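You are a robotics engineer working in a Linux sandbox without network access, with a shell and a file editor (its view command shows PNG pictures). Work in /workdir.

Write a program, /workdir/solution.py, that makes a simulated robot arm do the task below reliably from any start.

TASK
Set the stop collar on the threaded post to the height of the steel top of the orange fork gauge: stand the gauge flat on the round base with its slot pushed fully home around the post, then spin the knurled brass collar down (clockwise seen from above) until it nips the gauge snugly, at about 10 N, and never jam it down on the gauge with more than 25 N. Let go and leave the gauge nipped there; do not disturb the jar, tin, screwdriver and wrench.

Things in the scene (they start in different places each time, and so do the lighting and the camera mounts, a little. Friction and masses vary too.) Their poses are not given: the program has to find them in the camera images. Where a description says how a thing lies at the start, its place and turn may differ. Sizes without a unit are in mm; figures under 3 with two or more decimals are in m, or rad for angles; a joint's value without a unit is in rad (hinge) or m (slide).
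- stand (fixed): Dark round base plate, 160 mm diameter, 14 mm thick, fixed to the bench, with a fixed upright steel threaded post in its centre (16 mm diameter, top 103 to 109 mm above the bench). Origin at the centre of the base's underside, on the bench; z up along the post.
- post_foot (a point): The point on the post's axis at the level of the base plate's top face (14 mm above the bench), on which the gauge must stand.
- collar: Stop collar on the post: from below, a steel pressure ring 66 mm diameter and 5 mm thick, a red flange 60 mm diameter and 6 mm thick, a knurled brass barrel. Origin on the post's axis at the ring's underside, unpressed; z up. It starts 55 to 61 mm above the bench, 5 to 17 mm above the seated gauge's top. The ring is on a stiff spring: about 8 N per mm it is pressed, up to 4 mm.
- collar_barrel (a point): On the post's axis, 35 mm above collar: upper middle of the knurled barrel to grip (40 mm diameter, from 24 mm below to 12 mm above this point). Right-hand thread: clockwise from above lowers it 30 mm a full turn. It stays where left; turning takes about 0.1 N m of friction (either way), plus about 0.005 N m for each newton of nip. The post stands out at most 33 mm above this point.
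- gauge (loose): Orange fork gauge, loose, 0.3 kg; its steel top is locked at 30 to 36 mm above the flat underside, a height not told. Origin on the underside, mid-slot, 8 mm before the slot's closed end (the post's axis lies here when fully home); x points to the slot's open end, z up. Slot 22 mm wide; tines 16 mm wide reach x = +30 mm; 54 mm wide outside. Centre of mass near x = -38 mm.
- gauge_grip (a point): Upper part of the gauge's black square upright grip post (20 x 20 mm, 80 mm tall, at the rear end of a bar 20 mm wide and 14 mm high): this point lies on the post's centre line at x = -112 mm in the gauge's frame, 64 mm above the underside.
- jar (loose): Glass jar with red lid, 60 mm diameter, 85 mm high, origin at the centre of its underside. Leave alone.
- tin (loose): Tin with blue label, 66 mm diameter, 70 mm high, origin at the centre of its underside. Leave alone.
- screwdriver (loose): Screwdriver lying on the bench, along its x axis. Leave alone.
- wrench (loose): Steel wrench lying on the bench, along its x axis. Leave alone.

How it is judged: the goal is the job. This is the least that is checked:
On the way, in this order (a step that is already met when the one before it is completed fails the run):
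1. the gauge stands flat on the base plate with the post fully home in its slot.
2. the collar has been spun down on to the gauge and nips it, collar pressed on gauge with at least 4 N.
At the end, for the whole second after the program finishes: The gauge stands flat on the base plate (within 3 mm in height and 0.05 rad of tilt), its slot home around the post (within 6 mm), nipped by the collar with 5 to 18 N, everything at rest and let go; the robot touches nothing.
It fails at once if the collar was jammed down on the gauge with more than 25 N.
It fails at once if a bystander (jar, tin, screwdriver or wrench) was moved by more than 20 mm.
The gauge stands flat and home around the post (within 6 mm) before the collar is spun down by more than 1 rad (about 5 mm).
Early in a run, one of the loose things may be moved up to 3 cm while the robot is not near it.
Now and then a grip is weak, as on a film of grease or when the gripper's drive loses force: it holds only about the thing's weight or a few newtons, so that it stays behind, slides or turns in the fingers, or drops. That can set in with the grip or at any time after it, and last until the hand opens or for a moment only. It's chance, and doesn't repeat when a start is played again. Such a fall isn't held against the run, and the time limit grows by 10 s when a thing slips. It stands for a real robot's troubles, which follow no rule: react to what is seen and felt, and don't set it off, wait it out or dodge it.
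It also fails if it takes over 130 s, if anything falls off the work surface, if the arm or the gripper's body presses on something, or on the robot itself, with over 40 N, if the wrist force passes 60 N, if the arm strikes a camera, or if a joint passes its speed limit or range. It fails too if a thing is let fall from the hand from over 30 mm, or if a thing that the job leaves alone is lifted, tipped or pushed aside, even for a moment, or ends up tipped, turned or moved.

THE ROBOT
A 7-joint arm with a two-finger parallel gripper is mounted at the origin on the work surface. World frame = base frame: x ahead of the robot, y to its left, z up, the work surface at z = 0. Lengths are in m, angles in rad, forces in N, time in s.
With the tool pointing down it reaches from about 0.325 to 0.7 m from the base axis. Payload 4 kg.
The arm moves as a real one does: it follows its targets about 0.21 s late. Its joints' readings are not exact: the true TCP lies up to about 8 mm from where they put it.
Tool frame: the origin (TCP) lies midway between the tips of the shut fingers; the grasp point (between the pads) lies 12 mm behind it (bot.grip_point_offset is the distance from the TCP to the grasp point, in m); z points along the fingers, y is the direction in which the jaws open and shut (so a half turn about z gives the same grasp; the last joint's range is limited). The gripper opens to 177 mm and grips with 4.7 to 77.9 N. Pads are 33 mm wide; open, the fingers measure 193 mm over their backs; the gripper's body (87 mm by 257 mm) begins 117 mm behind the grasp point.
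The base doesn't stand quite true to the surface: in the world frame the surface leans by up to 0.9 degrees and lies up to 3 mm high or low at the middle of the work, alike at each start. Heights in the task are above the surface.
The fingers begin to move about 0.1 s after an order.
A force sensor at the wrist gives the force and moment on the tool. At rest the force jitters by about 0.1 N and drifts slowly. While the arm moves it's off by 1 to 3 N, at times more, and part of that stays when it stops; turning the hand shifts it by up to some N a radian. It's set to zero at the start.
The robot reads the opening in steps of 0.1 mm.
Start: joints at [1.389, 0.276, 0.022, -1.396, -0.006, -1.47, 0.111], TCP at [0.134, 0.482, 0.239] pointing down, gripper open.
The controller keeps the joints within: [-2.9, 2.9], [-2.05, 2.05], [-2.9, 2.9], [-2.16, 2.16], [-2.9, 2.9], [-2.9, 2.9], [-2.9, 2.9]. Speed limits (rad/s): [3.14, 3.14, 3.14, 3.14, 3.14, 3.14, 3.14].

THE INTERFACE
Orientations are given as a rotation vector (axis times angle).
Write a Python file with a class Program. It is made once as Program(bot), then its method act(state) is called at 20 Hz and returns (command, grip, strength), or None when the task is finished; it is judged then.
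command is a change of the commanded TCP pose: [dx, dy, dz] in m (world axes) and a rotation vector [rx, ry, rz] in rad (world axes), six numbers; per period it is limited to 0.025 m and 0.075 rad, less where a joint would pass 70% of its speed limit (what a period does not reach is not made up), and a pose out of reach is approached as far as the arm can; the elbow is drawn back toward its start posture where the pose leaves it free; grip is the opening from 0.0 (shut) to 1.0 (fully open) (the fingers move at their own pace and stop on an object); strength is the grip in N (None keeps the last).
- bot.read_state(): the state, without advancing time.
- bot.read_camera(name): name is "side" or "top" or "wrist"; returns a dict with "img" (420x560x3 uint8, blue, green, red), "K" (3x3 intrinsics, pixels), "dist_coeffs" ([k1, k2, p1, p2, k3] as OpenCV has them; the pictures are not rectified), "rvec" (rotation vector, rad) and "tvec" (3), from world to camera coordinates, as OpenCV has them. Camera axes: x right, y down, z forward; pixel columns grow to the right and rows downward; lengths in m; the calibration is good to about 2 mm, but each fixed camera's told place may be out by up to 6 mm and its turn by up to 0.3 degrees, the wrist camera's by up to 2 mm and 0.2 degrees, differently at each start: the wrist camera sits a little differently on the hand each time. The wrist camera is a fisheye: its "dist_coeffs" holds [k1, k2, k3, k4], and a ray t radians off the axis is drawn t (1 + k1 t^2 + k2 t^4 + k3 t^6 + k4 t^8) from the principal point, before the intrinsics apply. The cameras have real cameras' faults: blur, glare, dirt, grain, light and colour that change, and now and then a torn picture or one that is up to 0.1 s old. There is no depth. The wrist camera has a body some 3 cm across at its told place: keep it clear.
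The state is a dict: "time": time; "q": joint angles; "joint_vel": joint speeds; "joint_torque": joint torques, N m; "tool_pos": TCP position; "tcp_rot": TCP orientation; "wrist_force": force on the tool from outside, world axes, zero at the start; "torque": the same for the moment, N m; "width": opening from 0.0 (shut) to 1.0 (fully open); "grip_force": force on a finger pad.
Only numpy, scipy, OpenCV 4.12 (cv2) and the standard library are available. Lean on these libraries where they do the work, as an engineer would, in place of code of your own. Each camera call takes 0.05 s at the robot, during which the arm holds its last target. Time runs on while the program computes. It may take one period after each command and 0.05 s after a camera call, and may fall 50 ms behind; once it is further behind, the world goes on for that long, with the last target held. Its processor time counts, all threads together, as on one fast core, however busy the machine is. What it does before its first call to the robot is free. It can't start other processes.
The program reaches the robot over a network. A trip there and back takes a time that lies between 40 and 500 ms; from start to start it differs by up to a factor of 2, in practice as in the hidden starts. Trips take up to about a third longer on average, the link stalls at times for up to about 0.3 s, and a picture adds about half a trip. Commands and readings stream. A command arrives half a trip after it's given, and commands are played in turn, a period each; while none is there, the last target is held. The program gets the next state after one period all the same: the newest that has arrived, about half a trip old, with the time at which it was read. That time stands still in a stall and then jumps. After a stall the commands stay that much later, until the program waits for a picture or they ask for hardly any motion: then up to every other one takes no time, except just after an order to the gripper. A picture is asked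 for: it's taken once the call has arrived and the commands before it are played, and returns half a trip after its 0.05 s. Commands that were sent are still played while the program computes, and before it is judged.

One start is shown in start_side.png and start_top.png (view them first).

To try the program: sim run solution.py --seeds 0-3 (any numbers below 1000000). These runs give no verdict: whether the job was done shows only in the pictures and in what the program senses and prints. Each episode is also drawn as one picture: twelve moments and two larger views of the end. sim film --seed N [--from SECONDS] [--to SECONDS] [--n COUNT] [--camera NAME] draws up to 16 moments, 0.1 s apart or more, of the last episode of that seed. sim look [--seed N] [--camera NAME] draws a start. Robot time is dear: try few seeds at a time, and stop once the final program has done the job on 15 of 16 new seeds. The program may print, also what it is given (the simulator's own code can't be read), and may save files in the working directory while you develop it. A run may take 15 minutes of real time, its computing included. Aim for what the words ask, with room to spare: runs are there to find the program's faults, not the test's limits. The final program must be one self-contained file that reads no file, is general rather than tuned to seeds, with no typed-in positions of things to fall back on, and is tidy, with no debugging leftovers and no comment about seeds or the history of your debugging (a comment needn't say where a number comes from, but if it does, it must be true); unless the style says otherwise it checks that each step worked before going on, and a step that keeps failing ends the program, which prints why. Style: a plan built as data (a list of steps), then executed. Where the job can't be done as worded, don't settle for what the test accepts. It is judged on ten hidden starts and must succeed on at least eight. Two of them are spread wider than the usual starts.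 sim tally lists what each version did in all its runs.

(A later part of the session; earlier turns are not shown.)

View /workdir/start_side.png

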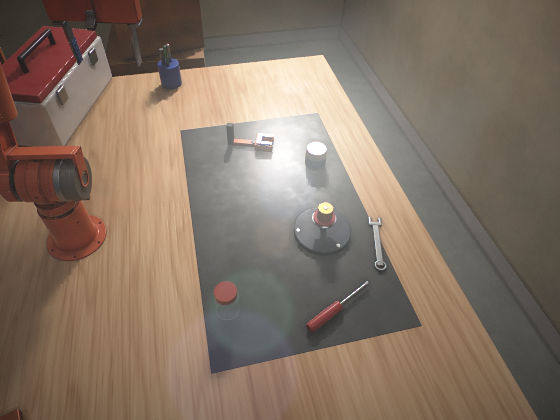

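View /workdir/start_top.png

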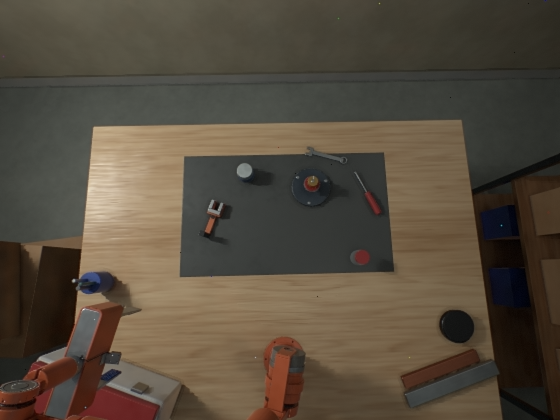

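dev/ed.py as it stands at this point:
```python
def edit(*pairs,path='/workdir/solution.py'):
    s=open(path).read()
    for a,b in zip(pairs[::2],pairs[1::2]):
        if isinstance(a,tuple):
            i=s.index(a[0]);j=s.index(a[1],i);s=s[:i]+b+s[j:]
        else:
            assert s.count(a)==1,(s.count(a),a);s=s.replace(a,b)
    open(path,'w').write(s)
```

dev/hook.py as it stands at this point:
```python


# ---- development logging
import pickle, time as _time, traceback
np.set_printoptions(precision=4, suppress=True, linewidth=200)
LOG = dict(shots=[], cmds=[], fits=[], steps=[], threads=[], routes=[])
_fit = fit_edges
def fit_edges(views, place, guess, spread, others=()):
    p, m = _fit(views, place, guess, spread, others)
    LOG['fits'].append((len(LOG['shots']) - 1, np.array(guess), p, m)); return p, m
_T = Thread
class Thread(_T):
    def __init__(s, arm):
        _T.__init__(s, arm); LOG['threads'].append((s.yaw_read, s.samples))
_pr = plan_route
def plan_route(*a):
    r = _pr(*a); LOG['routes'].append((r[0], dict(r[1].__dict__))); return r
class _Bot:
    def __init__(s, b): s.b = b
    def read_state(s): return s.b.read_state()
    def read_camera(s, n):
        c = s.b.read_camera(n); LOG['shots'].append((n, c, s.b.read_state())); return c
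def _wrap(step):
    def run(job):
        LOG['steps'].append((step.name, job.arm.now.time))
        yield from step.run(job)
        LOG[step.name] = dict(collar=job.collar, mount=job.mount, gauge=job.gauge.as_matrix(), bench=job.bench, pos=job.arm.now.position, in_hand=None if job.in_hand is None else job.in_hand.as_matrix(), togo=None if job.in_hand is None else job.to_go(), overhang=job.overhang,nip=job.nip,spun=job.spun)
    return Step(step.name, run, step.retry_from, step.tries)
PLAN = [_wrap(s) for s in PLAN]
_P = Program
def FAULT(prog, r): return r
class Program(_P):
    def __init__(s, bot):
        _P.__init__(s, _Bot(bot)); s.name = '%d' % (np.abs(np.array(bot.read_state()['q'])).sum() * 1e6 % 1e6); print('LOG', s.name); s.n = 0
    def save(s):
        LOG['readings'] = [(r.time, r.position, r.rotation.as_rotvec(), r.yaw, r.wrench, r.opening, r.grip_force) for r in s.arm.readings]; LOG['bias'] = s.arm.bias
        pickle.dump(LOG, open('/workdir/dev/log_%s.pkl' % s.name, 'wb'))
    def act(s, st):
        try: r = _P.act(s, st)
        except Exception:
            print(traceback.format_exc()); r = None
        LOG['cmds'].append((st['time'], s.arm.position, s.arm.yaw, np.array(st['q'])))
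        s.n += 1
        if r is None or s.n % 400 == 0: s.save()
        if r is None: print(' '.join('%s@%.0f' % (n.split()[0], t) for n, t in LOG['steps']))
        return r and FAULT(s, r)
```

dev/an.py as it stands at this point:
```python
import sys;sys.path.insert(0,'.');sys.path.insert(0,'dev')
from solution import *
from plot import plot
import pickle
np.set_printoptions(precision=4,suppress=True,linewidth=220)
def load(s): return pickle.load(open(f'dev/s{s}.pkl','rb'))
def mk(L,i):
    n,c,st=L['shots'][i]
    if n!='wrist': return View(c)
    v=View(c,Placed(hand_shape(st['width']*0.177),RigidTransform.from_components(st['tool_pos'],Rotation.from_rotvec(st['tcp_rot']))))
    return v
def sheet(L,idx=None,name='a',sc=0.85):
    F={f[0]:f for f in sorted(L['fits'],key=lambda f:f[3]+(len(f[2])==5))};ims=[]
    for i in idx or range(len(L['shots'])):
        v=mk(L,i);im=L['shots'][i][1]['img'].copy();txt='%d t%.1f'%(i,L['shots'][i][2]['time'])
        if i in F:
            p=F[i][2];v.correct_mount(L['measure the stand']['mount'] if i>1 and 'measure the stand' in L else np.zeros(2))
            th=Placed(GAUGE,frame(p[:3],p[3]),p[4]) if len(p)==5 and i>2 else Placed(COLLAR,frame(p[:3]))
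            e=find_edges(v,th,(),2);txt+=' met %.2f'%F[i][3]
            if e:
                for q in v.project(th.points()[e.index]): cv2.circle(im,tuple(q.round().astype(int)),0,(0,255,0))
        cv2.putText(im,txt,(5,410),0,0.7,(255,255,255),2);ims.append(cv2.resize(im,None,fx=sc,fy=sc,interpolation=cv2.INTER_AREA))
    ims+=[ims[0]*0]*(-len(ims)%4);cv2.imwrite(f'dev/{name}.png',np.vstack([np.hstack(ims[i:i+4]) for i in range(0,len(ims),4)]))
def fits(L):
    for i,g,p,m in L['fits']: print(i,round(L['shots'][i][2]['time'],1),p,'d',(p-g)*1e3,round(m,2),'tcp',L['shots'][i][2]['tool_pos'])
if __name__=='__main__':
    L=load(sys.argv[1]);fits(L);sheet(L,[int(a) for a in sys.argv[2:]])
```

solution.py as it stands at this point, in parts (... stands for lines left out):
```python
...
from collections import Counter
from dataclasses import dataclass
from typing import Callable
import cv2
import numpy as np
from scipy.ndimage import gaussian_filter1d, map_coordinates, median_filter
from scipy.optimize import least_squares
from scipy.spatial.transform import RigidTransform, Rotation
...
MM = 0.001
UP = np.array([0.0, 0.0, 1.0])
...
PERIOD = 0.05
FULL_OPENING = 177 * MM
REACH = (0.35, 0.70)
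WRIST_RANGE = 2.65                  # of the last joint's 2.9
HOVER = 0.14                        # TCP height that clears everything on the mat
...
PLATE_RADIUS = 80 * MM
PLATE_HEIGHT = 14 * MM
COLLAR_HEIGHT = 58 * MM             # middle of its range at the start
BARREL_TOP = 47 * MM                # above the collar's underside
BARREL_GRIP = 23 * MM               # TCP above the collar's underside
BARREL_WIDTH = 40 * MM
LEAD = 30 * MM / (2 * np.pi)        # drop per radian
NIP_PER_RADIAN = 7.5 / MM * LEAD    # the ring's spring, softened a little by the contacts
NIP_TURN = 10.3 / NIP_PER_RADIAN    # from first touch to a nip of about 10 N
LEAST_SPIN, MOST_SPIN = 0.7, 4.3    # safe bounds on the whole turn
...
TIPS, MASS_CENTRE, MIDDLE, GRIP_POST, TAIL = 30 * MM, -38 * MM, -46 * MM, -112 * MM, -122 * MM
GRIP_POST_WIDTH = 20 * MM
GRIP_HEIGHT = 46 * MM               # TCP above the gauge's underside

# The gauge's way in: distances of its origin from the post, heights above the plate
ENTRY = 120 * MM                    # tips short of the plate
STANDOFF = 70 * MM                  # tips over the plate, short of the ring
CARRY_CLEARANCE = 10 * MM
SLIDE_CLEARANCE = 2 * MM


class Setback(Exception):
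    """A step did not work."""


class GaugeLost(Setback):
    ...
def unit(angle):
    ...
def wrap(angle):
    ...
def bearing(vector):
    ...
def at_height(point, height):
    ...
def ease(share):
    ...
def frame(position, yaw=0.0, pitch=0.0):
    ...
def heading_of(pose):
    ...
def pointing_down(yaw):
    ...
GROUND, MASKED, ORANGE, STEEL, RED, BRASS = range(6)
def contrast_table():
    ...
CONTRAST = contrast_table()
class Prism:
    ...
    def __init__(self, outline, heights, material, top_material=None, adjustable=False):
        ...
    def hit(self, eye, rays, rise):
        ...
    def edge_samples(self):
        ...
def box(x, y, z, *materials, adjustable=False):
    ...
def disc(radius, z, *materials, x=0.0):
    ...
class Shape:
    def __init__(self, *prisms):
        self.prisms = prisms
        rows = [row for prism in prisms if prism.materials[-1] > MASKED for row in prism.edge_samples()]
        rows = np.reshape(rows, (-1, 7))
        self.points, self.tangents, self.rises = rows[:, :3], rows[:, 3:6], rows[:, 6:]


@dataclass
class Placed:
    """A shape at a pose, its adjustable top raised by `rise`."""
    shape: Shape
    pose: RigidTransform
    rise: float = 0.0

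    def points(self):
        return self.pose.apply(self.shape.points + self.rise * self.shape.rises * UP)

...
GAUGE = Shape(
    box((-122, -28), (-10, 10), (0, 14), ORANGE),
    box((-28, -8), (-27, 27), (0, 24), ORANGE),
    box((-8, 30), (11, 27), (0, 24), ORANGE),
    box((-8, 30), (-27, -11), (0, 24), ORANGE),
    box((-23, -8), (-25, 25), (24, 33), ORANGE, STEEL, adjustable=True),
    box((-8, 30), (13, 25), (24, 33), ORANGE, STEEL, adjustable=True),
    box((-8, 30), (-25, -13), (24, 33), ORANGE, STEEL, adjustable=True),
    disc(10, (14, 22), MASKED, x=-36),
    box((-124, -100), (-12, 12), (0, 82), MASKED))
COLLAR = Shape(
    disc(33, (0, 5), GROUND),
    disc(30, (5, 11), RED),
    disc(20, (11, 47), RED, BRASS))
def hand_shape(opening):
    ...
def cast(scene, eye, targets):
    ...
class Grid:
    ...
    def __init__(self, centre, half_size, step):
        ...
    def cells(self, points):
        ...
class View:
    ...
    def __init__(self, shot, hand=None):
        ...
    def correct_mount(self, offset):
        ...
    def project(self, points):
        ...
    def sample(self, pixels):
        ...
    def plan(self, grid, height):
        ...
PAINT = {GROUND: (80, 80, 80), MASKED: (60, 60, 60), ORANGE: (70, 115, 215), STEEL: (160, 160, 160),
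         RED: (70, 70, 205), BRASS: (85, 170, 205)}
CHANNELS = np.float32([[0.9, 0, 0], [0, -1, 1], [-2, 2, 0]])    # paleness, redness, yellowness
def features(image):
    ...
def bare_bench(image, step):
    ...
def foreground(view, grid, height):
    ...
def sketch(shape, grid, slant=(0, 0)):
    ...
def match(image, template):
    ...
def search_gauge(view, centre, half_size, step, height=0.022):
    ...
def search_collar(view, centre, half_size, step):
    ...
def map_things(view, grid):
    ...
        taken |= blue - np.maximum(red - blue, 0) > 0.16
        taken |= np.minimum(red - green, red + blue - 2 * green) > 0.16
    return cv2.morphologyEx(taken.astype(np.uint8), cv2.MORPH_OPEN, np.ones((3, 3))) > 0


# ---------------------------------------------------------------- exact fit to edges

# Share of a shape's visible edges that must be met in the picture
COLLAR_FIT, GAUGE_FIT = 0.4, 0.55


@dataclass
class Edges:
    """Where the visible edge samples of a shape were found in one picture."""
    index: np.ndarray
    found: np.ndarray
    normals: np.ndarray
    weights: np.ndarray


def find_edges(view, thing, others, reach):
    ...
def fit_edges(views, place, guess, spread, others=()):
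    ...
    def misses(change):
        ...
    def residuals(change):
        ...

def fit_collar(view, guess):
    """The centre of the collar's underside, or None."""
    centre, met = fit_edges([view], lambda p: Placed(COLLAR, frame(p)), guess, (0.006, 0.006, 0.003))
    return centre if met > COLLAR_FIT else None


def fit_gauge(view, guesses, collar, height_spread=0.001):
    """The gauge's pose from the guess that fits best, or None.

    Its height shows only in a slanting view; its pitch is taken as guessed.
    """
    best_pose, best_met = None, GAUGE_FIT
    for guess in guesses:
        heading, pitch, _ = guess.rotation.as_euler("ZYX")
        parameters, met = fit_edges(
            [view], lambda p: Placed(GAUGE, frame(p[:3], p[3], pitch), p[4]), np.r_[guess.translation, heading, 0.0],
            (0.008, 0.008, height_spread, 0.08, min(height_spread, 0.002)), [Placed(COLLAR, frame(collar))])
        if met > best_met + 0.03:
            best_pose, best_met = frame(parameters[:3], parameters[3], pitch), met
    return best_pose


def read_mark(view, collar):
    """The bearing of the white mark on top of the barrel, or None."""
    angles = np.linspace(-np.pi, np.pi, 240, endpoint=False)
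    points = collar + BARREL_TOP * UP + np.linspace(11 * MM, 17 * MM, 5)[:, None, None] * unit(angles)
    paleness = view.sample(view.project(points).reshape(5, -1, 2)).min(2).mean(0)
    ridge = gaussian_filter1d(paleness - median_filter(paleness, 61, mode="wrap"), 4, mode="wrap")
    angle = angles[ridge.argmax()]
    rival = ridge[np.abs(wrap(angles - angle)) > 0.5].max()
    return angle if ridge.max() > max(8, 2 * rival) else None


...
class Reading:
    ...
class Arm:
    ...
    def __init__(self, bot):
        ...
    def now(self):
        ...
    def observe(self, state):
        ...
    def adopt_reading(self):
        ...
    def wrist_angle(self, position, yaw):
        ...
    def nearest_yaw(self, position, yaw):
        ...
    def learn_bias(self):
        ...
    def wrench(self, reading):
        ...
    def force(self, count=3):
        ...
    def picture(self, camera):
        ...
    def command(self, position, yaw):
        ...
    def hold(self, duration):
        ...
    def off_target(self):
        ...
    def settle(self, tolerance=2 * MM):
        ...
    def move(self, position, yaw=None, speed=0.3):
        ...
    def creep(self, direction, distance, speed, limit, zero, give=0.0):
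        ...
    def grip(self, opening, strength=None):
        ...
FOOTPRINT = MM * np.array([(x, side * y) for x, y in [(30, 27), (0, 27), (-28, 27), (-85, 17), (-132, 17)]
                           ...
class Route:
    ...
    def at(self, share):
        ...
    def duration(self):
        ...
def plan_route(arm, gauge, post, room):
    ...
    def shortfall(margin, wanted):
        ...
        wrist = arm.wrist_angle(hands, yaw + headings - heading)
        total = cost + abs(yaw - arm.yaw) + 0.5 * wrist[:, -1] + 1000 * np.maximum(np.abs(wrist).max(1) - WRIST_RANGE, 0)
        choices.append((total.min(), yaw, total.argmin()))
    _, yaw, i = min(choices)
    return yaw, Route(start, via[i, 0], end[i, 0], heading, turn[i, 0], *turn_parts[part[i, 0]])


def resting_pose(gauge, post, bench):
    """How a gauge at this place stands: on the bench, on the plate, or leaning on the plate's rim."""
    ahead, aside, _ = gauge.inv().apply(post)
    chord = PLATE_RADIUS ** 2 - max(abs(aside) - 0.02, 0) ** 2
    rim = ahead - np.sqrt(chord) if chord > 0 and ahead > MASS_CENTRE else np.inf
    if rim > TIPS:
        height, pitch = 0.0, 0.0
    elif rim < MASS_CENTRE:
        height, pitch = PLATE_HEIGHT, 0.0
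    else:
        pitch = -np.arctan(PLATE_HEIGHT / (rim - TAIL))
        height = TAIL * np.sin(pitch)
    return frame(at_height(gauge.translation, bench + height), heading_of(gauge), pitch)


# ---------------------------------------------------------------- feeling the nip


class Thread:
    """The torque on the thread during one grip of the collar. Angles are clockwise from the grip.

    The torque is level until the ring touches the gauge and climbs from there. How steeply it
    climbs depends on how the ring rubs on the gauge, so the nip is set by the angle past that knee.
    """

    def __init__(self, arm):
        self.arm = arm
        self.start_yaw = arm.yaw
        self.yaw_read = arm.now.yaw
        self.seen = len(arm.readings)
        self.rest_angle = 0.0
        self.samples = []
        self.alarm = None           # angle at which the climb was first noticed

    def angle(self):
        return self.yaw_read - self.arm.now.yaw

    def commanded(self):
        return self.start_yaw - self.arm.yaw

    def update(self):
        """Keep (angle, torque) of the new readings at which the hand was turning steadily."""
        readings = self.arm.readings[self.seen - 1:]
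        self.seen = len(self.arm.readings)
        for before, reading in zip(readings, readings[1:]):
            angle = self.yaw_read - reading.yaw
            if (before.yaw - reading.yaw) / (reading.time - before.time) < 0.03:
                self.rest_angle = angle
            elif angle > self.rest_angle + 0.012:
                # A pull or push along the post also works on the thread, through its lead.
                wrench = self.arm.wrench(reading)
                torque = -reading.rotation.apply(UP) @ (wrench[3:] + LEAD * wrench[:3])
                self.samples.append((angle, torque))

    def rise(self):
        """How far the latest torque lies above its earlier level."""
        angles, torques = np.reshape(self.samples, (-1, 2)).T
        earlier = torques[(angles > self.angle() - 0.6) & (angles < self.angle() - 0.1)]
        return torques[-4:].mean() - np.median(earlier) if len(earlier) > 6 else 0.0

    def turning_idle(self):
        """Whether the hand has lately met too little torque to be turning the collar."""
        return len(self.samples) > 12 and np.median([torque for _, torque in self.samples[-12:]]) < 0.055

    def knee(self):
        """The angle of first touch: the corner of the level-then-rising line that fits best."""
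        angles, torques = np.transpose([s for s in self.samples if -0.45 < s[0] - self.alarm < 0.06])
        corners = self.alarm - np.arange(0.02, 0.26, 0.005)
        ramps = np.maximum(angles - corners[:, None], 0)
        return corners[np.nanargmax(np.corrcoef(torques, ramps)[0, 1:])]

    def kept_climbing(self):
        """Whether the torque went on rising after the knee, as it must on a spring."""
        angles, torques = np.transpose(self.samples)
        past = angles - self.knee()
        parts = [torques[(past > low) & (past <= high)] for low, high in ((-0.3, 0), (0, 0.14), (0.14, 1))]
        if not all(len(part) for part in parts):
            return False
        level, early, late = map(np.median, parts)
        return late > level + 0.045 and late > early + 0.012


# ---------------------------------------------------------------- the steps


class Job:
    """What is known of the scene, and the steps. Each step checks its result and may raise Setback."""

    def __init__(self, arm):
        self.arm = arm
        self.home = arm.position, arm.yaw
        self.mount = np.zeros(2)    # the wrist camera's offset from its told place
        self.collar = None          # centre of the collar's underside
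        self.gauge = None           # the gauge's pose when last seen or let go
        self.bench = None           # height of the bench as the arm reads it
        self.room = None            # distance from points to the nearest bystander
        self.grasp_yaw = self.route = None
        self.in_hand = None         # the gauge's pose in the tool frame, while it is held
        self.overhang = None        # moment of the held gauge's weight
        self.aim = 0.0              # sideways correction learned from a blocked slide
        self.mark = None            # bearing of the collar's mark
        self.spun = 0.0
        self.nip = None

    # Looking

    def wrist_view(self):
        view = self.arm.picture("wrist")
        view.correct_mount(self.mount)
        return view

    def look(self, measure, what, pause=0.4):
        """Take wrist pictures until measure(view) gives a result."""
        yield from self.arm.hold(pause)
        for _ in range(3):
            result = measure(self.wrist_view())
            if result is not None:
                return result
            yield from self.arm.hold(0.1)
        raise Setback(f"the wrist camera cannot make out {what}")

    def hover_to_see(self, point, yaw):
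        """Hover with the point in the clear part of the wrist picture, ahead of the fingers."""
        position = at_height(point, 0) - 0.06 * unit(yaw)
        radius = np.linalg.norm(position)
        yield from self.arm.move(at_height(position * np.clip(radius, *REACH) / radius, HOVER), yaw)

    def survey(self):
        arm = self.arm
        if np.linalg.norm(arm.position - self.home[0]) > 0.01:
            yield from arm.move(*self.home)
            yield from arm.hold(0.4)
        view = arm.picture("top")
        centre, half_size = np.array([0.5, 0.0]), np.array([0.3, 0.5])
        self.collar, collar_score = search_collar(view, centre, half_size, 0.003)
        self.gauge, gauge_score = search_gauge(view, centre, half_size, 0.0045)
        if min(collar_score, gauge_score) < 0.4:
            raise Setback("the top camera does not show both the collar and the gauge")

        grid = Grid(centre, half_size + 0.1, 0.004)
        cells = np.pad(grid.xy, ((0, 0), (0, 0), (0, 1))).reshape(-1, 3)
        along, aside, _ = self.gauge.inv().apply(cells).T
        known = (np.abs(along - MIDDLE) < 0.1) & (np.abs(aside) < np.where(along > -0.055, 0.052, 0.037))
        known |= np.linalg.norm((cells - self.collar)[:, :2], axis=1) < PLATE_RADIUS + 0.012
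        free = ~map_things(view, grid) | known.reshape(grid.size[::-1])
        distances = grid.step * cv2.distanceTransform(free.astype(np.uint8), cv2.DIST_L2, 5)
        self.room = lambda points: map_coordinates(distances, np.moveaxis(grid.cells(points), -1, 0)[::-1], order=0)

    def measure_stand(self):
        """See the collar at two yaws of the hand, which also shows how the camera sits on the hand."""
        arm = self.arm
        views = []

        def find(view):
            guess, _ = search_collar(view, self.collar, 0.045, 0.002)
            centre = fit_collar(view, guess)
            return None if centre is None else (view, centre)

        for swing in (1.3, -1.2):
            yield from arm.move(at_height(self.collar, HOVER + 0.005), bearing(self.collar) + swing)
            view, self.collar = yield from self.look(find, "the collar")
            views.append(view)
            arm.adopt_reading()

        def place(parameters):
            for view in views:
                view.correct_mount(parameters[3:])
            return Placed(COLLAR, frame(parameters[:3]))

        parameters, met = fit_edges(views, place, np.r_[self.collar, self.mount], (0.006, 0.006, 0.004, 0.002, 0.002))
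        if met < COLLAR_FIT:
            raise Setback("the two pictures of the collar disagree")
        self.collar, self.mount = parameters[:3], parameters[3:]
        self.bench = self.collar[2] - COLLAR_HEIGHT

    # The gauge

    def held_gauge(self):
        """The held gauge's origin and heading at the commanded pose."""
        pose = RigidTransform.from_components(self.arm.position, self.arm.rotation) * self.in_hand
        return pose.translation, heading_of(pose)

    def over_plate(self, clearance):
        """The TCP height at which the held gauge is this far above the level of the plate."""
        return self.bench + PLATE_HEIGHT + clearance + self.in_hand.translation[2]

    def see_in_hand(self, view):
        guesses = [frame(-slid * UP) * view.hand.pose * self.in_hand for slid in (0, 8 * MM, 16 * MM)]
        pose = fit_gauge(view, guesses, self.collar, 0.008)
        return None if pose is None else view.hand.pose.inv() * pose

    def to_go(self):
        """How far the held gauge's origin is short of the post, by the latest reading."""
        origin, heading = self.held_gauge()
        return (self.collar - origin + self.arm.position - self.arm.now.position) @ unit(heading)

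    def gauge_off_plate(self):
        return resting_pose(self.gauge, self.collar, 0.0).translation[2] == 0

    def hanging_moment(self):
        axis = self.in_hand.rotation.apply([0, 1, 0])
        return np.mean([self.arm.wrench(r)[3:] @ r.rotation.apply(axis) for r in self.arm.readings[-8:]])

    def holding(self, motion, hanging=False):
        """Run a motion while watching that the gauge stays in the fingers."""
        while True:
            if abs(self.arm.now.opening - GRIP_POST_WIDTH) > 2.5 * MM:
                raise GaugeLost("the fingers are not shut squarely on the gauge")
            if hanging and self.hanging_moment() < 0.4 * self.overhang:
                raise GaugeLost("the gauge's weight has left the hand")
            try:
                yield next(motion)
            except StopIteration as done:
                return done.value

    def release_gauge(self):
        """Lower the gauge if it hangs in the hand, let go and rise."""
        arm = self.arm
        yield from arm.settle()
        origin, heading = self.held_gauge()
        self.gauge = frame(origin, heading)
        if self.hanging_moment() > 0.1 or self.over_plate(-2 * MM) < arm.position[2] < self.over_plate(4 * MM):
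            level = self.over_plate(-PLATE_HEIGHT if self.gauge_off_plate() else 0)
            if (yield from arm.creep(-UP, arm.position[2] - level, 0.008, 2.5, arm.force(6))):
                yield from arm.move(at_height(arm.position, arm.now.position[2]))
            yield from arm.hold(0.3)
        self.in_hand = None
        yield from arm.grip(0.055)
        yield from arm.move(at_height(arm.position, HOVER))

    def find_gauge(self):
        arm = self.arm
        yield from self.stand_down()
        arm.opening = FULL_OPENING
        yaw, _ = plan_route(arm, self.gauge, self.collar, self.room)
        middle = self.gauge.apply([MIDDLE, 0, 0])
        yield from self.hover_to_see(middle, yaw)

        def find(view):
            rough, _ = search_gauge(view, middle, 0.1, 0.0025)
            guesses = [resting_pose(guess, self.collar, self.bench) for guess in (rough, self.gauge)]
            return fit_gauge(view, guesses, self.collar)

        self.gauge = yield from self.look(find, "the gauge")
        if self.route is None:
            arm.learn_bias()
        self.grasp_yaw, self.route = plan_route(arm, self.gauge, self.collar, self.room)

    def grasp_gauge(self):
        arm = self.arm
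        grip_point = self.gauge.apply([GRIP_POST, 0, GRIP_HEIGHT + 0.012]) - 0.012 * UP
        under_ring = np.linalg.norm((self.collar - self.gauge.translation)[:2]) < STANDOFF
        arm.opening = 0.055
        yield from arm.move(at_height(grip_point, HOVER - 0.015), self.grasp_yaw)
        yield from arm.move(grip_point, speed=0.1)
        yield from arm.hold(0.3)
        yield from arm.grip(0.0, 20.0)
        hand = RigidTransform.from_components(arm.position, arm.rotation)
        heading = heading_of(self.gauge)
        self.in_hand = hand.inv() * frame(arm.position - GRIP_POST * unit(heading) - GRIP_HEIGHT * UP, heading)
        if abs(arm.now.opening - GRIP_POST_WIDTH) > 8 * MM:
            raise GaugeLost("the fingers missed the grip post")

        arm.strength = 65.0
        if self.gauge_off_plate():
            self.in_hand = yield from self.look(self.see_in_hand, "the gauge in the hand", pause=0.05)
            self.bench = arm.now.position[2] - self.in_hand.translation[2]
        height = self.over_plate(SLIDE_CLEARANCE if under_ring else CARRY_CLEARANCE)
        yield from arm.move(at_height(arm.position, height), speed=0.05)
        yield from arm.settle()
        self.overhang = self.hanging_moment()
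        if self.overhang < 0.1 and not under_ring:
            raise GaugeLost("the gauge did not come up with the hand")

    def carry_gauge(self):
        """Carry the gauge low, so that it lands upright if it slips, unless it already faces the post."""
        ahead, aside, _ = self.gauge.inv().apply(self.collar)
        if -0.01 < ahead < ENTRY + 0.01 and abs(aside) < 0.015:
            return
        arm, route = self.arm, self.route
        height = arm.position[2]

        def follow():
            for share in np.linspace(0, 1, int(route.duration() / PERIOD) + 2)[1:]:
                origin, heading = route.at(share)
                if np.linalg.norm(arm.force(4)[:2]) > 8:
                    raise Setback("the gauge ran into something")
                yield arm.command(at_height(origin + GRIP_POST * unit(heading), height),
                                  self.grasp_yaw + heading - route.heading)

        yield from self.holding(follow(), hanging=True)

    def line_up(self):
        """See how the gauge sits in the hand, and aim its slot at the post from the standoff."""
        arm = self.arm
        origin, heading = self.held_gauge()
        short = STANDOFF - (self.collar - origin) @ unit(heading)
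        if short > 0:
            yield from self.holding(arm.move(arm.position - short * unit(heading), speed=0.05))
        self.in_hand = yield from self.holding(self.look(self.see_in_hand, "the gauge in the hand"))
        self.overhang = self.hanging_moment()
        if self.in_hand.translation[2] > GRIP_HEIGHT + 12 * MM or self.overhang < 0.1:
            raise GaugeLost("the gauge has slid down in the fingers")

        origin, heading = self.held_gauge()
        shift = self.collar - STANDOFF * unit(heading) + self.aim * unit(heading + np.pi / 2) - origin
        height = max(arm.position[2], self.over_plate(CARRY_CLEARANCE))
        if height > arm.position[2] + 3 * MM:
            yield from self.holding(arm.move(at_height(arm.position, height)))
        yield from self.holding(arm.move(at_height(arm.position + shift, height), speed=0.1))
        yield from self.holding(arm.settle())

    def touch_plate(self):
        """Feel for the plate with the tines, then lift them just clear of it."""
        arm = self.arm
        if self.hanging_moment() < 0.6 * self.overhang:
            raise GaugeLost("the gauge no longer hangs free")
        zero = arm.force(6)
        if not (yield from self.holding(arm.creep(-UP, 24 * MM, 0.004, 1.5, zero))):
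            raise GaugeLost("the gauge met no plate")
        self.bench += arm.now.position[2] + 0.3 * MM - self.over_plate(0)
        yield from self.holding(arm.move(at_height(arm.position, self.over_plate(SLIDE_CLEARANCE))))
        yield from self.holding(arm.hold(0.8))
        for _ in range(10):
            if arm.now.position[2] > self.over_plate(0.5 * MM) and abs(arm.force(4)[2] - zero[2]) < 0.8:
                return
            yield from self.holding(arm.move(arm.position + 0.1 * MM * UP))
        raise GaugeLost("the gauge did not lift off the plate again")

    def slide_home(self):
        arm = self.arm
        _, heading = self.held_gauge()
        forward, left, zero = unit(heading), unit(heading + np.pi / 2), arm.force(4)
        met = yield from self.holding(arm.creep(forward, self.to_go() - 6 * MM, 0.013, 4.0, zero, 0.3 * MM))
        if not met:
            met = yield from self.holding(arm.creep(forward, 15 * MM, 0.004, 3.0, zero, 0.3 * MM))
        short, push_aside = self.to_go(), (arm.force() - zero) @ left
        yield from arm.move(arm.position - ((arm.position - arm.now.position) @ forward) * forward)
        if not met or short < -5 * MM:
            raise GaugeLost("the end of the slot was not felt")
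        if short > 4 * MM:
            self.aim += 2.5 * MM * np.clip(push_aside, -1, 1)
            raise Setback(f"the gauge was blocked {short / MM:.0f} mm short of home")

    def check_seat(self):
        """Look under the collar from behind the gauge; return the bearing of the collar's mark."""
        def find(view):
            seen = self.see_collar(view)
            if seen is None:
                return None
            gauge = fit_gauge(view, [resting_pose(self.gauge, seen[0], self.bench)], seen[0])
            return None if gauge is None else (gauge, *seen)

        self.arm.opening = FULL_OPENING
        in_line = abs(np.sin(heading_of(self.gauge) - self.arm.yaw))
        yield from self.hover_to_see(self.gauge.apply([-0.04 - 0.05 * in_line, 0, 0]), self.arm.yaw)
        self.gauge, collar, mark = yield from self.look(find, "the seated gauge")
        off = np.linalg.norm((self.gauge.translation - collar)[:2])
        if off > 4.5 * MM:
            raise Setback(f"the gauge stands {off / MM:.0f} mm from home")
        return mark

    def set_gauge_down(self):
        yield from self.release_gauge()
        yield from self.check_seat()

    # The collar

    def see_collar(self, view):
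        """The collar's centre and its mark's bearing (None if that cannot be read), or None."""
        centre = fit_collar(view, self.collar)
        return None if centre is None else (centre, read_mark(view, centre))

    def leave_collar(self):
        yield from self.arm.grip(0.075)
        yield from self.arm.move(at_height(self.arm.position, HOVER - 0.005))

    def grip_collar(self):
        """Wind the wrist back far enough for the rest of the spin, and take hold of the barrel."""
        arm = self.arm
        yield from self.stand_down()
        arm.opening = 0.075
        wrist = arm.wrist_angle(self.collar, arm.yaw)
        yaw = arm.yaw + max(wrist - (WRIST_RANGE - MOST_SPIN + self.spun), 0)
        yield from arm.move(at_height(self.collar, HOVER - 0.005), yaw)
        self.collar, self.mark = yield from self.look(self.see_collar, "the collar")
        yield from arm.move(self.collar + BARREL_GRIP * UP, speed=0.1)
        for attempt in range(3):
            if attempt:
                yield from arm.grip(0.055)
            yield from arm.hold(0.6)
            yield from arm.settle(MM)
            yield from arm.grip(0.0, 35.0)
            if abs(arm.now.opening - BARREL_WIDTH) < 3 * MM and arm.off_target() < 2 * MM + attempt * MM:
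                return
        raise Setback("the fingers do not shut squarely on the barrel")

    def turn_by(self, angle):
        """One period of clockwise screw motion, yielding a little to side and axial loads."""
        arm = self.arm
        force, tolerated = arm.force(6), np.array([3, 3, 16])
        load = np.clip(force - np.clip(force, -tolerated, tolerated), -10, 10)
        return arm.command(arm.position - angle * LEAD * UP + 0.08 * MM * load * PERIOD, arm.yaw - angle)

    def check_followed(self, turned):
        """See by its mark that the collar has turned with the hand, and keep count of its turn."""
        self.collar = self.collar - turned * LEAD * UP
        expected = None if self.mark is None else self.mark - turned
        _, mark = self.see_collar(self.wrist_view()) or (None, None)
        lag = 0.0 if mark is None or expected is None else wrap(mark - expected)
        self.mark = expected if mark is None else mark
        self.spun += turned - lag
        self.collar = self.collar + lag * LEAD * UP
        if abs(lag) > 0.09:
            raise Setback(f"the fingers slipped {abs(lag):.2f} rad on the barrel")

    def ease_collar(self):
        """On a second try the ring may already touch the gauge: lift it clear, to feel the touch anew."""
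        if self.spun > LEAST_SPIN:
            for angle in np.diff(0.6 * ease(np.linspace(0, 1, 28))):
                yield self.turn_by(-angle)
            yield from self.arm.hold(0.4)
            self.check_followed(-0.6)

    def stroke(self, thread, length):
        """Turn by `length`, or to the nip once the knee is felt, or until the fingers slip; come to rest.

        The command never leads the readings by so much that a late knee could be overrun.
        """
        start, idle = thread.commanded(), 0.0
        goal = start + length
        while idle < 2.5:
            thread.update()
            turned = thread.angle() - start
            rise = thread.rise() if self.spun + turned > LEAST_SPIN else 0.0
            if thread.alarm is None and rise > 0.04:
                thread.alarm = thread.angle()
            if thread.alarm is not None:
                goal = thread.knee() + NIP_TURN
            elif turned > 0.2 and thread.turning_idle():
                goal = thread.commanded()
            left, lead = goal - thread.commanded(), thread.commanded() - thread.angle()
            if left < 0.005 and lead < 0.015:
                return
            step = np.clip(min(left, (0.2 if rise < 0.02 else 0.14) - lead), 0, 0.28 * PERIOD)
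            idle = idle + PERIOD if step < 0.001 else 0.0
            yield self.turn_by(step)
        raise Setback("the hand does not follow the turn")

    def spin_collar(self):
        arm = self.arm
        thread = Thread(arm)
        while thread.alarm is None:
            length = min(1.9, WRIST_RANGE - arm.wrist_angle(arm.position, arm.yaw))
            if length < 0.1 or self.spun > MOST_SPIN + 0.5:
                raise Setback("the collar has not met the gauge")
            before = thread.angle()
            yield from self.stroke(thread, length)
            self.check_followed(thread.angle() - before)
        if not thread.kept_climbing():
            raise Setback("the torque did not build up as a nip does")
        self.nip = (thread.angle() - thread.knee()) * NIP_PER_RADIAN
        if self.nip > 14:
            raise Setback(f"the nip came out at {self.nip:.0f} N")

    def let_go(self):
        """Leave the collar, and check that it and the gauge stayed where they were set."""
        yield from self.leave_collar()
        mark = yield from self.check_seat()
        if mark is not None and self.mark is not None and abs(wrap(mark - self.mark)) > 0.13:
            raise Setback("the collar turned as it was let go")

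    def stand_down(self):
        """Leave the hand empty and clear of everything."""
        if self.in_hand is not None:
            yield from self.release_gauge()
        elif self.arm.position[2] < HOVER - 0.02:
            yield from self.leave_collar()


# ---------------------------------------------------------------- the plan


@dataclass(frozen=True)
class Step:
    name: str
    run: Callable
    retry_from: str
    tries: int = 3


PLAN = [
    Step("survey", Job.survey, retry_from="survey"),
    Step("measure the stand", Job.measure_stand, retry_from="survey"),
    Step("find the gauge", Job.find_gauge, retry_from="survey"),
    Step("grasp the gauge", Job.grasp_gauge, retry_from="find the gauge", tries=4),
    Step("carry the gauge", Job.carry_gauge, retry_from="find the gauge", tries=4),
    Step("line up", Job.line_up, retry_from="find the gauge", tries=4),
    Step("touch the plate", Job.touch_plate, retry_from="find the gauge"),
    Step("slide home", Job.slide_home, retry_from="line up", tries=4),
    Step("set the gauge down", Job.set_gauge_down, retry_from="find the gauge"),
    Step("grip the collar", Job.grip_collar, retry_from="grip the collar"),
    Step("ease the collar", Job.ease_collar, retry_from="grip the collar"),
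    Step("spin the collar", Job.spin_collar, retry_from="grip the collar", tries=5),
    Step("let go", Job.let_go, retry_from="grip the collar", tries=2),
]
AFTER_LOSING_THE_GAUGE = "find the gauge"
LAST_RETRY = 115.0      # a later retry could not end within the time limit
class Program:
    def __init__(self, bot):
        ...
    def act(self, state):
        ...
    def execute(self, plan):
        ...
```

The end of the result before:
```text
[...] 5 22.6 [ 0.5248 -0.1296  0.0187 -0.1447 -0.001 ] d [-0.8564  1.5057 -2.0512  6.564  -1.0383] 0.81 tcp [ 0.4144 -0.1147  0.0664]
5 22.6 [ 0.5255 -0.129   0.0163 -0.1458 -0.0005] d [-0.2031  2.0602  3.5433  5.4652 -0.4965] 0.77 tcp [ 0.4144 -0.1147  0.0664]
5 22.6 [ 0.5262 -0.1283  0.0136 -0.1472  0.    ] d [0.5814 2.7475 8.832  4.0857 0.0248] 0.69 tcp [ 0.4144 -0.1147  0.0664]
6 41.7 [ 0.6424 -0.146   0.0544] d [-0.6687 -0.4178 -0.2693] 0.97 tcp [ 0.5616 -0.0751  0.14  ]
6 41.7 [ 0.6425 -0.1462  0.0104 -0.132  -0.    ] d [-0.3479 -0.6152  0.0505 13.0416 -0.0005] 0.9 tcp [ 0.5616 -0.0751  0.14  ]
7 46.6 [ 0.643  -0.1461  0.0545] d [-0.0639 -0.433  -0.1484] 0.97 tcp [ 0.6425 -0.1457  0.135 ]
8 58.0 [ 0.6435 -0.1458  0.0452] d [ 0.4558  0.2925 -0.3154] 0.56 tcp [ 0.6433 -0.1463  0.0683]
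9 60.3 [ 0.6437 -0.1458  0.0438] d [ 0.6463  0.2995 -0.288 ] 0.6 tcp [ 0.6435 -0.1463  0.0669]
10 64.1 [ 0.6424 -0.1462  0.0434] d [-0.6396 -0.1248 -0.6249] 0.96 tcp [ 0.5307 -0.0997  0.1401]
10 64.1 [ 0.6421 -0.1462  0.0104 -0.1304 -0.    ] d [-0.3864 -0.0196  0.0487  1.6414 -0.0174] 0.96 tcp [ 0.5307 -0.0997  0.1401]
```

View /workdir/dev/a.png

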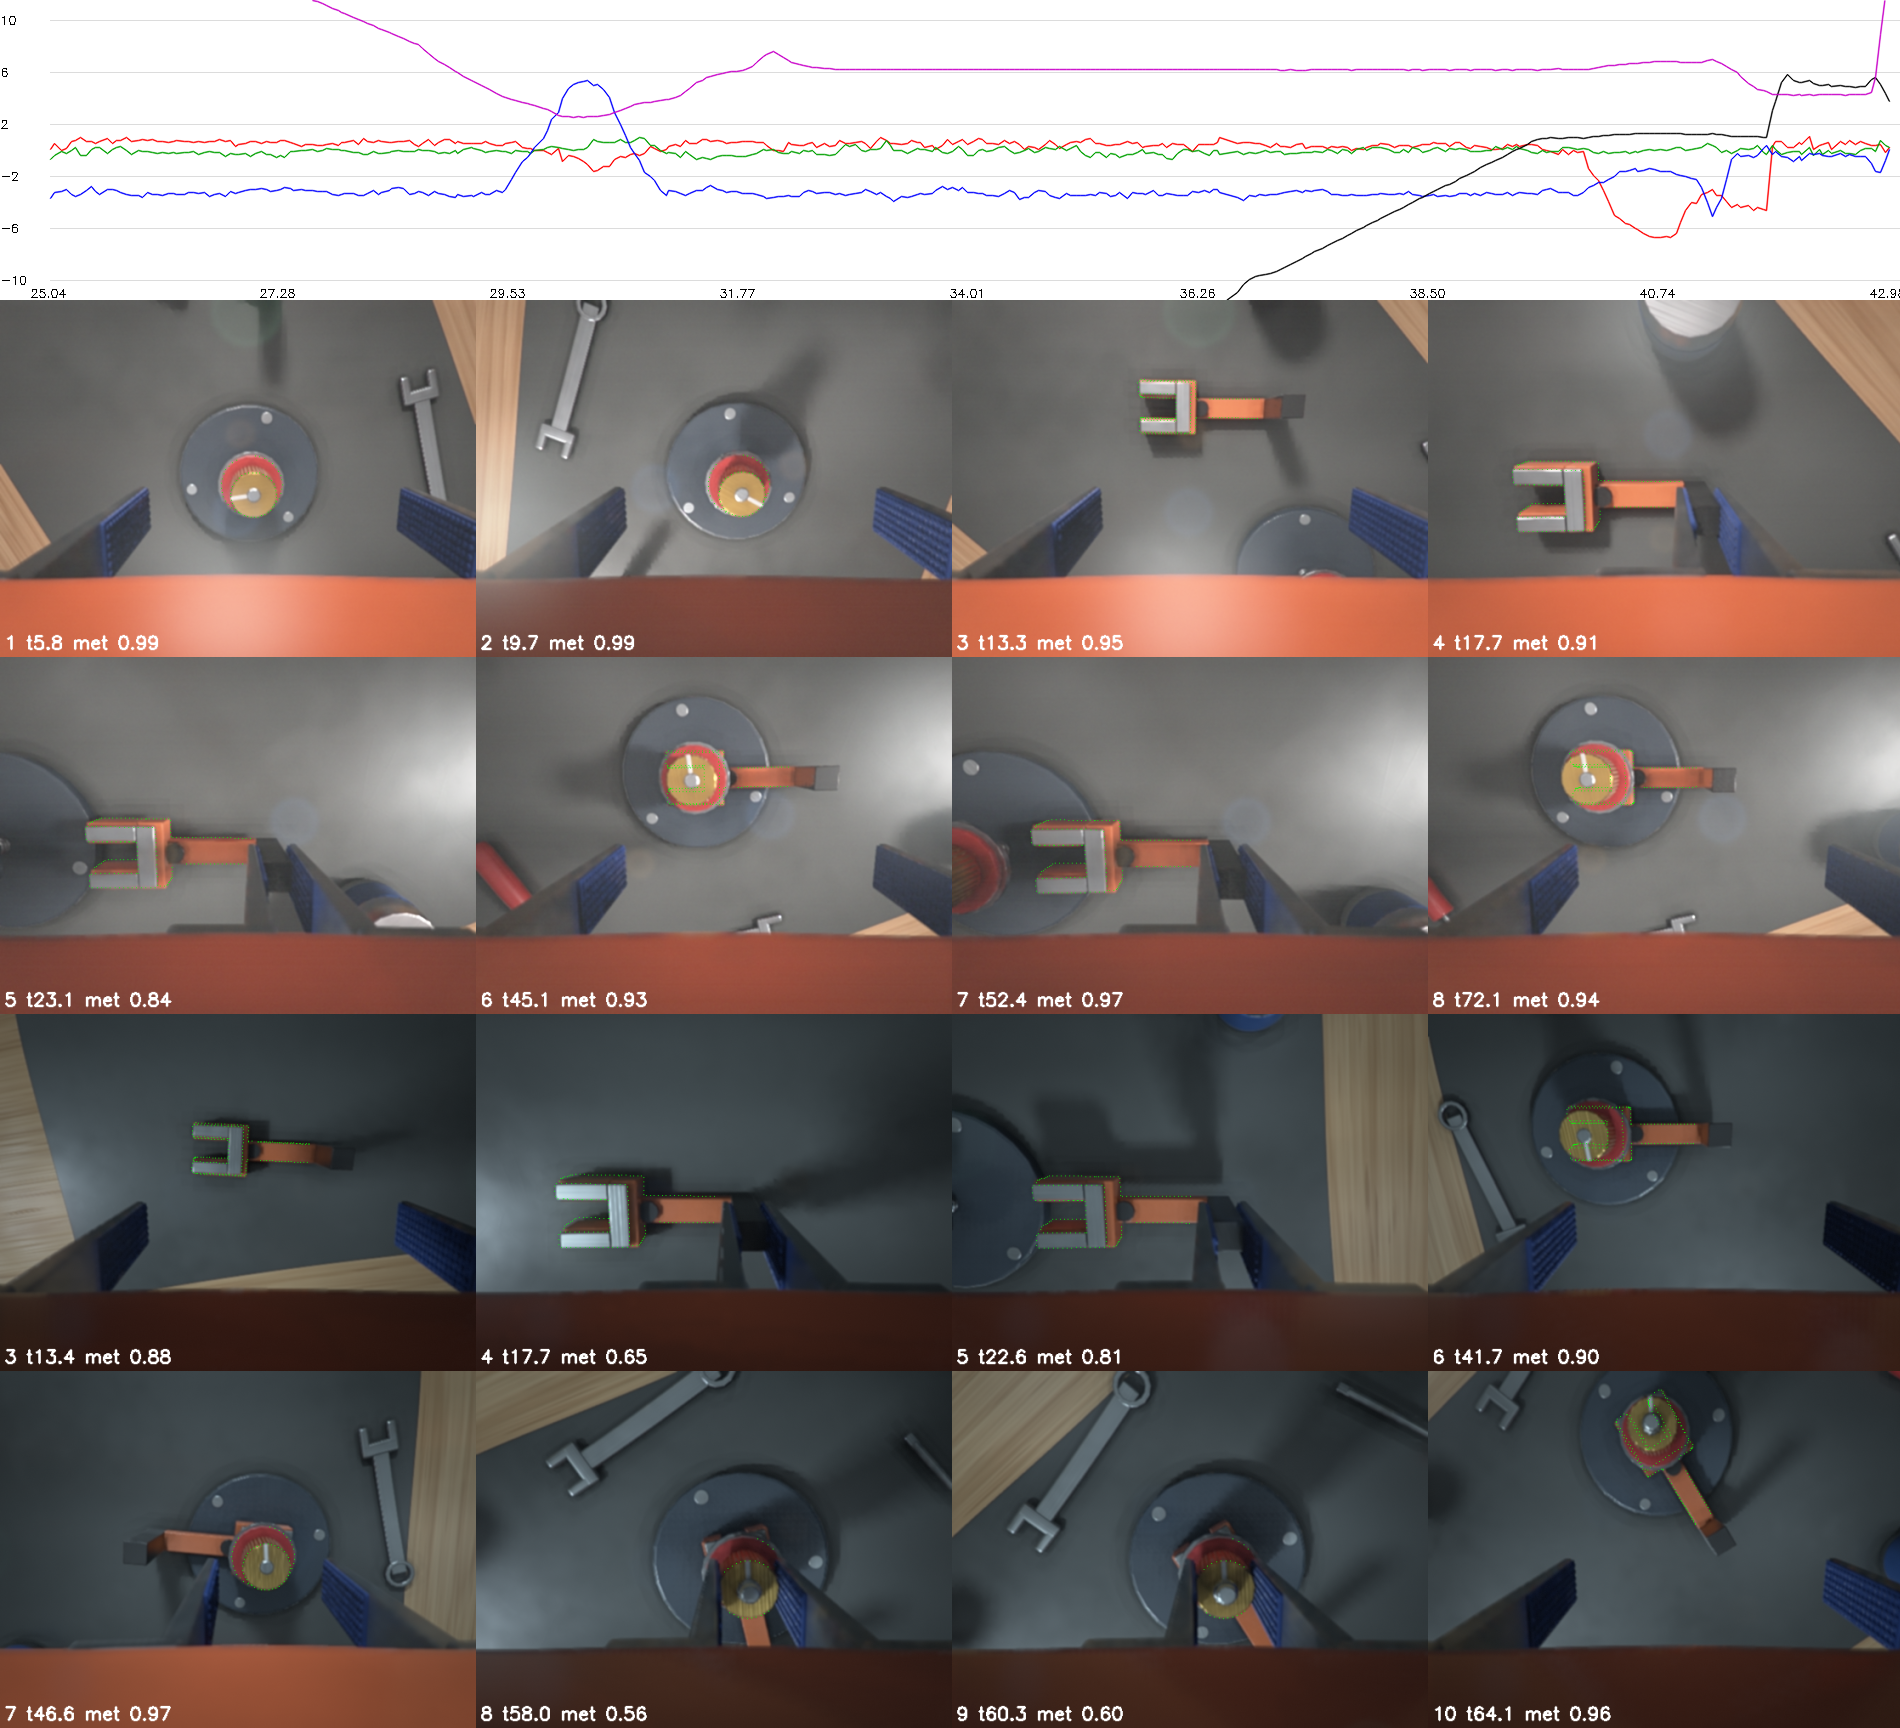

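```bash
cd /workdir; python3 - <<'E'
import sys;sys.path.insert(0,'/workdir/dev')
from ed import edit
edit(('# Share of a shape','\n\n@dataclass\nclass Edges'),'''# Share of a shape's visible edges that must be met in the picture
FAIR_FIT, GOOD_FIT = 0.4, 0.55

# How well a guess of the gauge is known: along, across, up, heading, height of the steel top
STANDING = (8 * MM, 8 * MM, 1 * MM, 0.08, 1 * MM)
GRIPPED = (0.3 * MM, 6 * MM, 6 * MM, 0.01, 2 * MM)
''',
'return centre if met > COLLAR_FIT','return centre if met > FAIR_FIT','if met < COLLAR_FIT','if met < FAIR_FIT',
('def fit_gauge(','def read_mark'),'''def fit_gauge(view, guesses, spread, collar, needed=FAIR_FIT):
    """The gauge's pose from the guess that fits best (earlier ones are preferred), or None."""
    best = None
    for guess in guesses:
        change, met = fit_edges([view], lambda p: Placed(GAUGE, guess * frame(p[:3], p[3]), p[4]),
                                np.zeros(5), spread, [Placed(COLLAR, frame(collar))])
        if met > needed:
            best, needed = guess * frame(change[:3], change[3]), met + 0.03
    return best


''',
('        guesses = [frame(-slid','    def to_go'),'''        """The gauge's pose in the tool frame. The jaws centre and square its post; it can only slide."""
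        side, (across, _, depth) = np.sign(self.in_hand.translation[1]), self.in_hand.translation
        guesses = [view.hand.pose * gripped_pose(side, across, depth + slid) for slid in (0, 8 * MM, 16 * MM)]
        pose = fit_gauge(view, guesses, GRIPPED, self.collar)
        return None if pose is None else view.hand.pose.inv() * pose

''',
'''def resting_pose(''','''def gripped_pose(side, across=0.0, depth=GRIP_HEIGHT):
    """The gauge's pose in the tool frame, its fork toward the tool's +y or -y side."""
    return frame((across, -side * GRIP_POST, depth), side * np.pi / 2) * RigidTransform.from_rotation(pointing_down(0))


def resting_pose(''',
('        hand = RigidTransform.from_components(arm.position, arm.rotation)\n        heading','        if abs(arm.now.opening - GRIP_POST_WIDTH) > 8'),'''        self.in_hand = gripped_pose(np.sign(np.sin(arm.yaw - heading_of(self.gauge))))
''',
'return fit_gauge(view, guesses, self.collar)','return fit_gauge(view, guesses, STANDING, self.collar, GOOD_FIT)',
'self.bench)], seen[0])','self.bench)], STANDING, seen[0])',
'if not met or short < -5 * MM:','if not met:',
'SLIDE_CLEARANCE = 2 * MM','SLIDE_CLEARANCE = 1.7 * MM')
edit('''class _Bot:''','''_fg = fit_gauge
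def fit_gauge(view, *a):
    r = _fg(view, *a); LOG.setdefault('gauges', {})[len(LOG['shots']) - 1] = None if r is None else r.as_matrix(); return r
class _Bot:''',path='/workdir/dev/hook.py')
edit("Placed(GAUGE,frame(p[:3],p[3]),p[4]) if len(p)==5 and i>2","Placed(GAUGE,frame(p[:3],p[3]) if L.get('gauges',{}).get(i) is None else RigidTransform.from_matrix(L['gauges'][i]),p[4]) if len(p)==5 and i>2",path='/workdir/dev/an.py')
E
cat > dev/t12.py <<'E'
from an import *
import solution
MET=[]
_f=solution.fit_edges
def f(*a):
    p,m=_f(*a);MET.append(round(float(m),2));return p,m
solution.fit_edges=f
for s in range(10):
  L=load(s);M=L['measure the stand'];j=Job.__new__(Job);j.collar=M['collar'];old=L['grasp the gauge']['in_hand']
  for i,(n,c,st) in enumerate(L['shots']):
    if n=='wrist' and abs(st['width']*177-20)<2:
        v=mk(L,i);v.correct_mount(M['mount']);side=np.sign(old[1,3]);j.in_hand=gripped_pose(side);MET.clear();H=j.see_in_hand(v)
        print(s,i,'tcp z %.1f'%(st['tool_pos'][2]*1e3),H.translation*1e3,'yaw %.3f'%wrap(bearing(H.rotation.apply([1,0,0]))-side*np.pi/2),MET)
  print('     old',old[:3,3]*1e3,L['line up']['in_hand'][:3,3]*1e3,'bench by collar %.1f'%(M['bench']*1e3))
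E
python3 dev/t12.py
```

```text
0 4 tcp z 45.9 [ -0.2721 112.0564  45.2968] yaw 0.001 [0.81, 0.8, 0.8]
0 5 tcp z 70.1 [ -0.9523 111.9417  52.6711] yaw -0.003 [0.8, 0.83, 0.84]
     old [ -0.8915 113.3605  47.5062] [  0.2446 109.1469  48.2328] bench by collar -0.2
1 4 tcp z 45.5 [   1.5277 -112.042    48.2505] yaw 0.003 [0.83, 0.84, 0.83]
1 5 tcp z 69.5 [   1.1511 -112.0806   47.1914] yaw 0.002 [0.94, 0.92, 0.89]
     old [   1.0361 -112.6543   50.5316] [   0.0446 -113.4966   52.0182] bench by collar -0.4
2 4 tcp z 43.7 [ -0.4355 112.0501  46.4541] yaw -0.003 [0.73, 0.76, 0.67]
2 5 tcp z 68.6 [ -0.0789 112.0245  45.8908] yaw 0.002 [0.85, 0.84, 0.74]
     old [ -1.8618 114.3975  51.1747] [ -0.5895 113.0347  48.0483] bench by collar -2.4
3 4 tcp z 45.4 [   0.2307 -112.0182   48.7366] yaw 0.003 [0.88, 0.88, 0.86]
3 5 tcp z 69.3 [   0.2377 -111.9809   48.7158] yaw 0.004 [0.98, 0.96, 0.95]
     old [  -0.164  -112.4158   50.2115] [   0.2221 -111.9902   49.2216] bench by collar -0.3
4 4 tcp z 44.3 [  -0.6238 -111.9962   49.0461] yaw 0.007 [0.89, 0.86, 0.85]
4 5 tcp z 68.4 [  -0.7064 -111.9499   49.6742] yaw 0.007 [0.94, 0.94, 0.93]
     old [  -1.379  -112.8076   52.9162] [  -0.6012 -111.6422   50.0876] bench by collar -1.3
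5 4 tcp z 43.6 [ -0.7227 112.038   45.9198] yaw -0.000 [0.69, 0.61, 0.61]
5 6 tcp z 40.6 [ -1.1494 112.0499  43.5217] yaw -0.001 [0.66, 0.66, 0.34]
5 7 tcp z 65.7 [ -0.5995 112.0113  45.3124] yaw 0.001 [0.89, 0.87, 0.82]
     old [ -2.7459 114.8509  48.3372] [ -0.8825 112.5462  46.4424] bench by collar -1.6
6 4 tcp z 46.6 [   1.0124 -112.0004   49.83  ] yaw 0.008 [0.8, 0.77, 0.79]
6 5 tcp z 70.7 [   2.3266 -112.0341   48.9471] yaw 0.003 [0.82, 0.79, 0.74]
     old [   0.6885 -112.348    51.6348] [   1.7939 -112.7726   52.4023] bench by collar 0.6
7 4 tcp z 42.7 [   1.9574 -112.0309   43.8002] yaw 0.005 [0.58, 0.53, 0.49]
7 5 tcp z 66.4 [  -0.5413 -111.96     48.9313] yaw 0.005 [0.78, 0.77, 0.77]
     old [   1.3679 -112.4842   45.6509] [  -0.0112 -111.4345   47.7014] bench by collar -3.3
8 4 tcp z 44.7 [   0.8687 -111.9971   48.5804] yaw 0.006 [0.82, 0.81, 0.78]
8 5 tcp z 68.7 [   1.1005 -111.9661   49.9021] yaw 0.006 [0.89, 0.91, 0.82]
     old [   0.5558 -112.3735   50.3118] [   0.641  -112.4173   52.9167] bench by collar -1.2
9 4 tcp z 46.0 [   0.8072 -112.057    48.4509] yaw 0.005 [0.85, 0.85, 0.78]
9 5 tcp z 71.3 [   1.7002 -112.0918   48.2812] yaw 0.003 [0.75, 0.71, 0.7]
9 7 tcp z 54.7 [   0.2554 -112.1178   41.8233] yaw 0.001 [0.95, 0.9, 0.83]
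     old [   0. -112.   46.] [  -0.4475 -113.3386   44.6707] bench by collar 0.2
```

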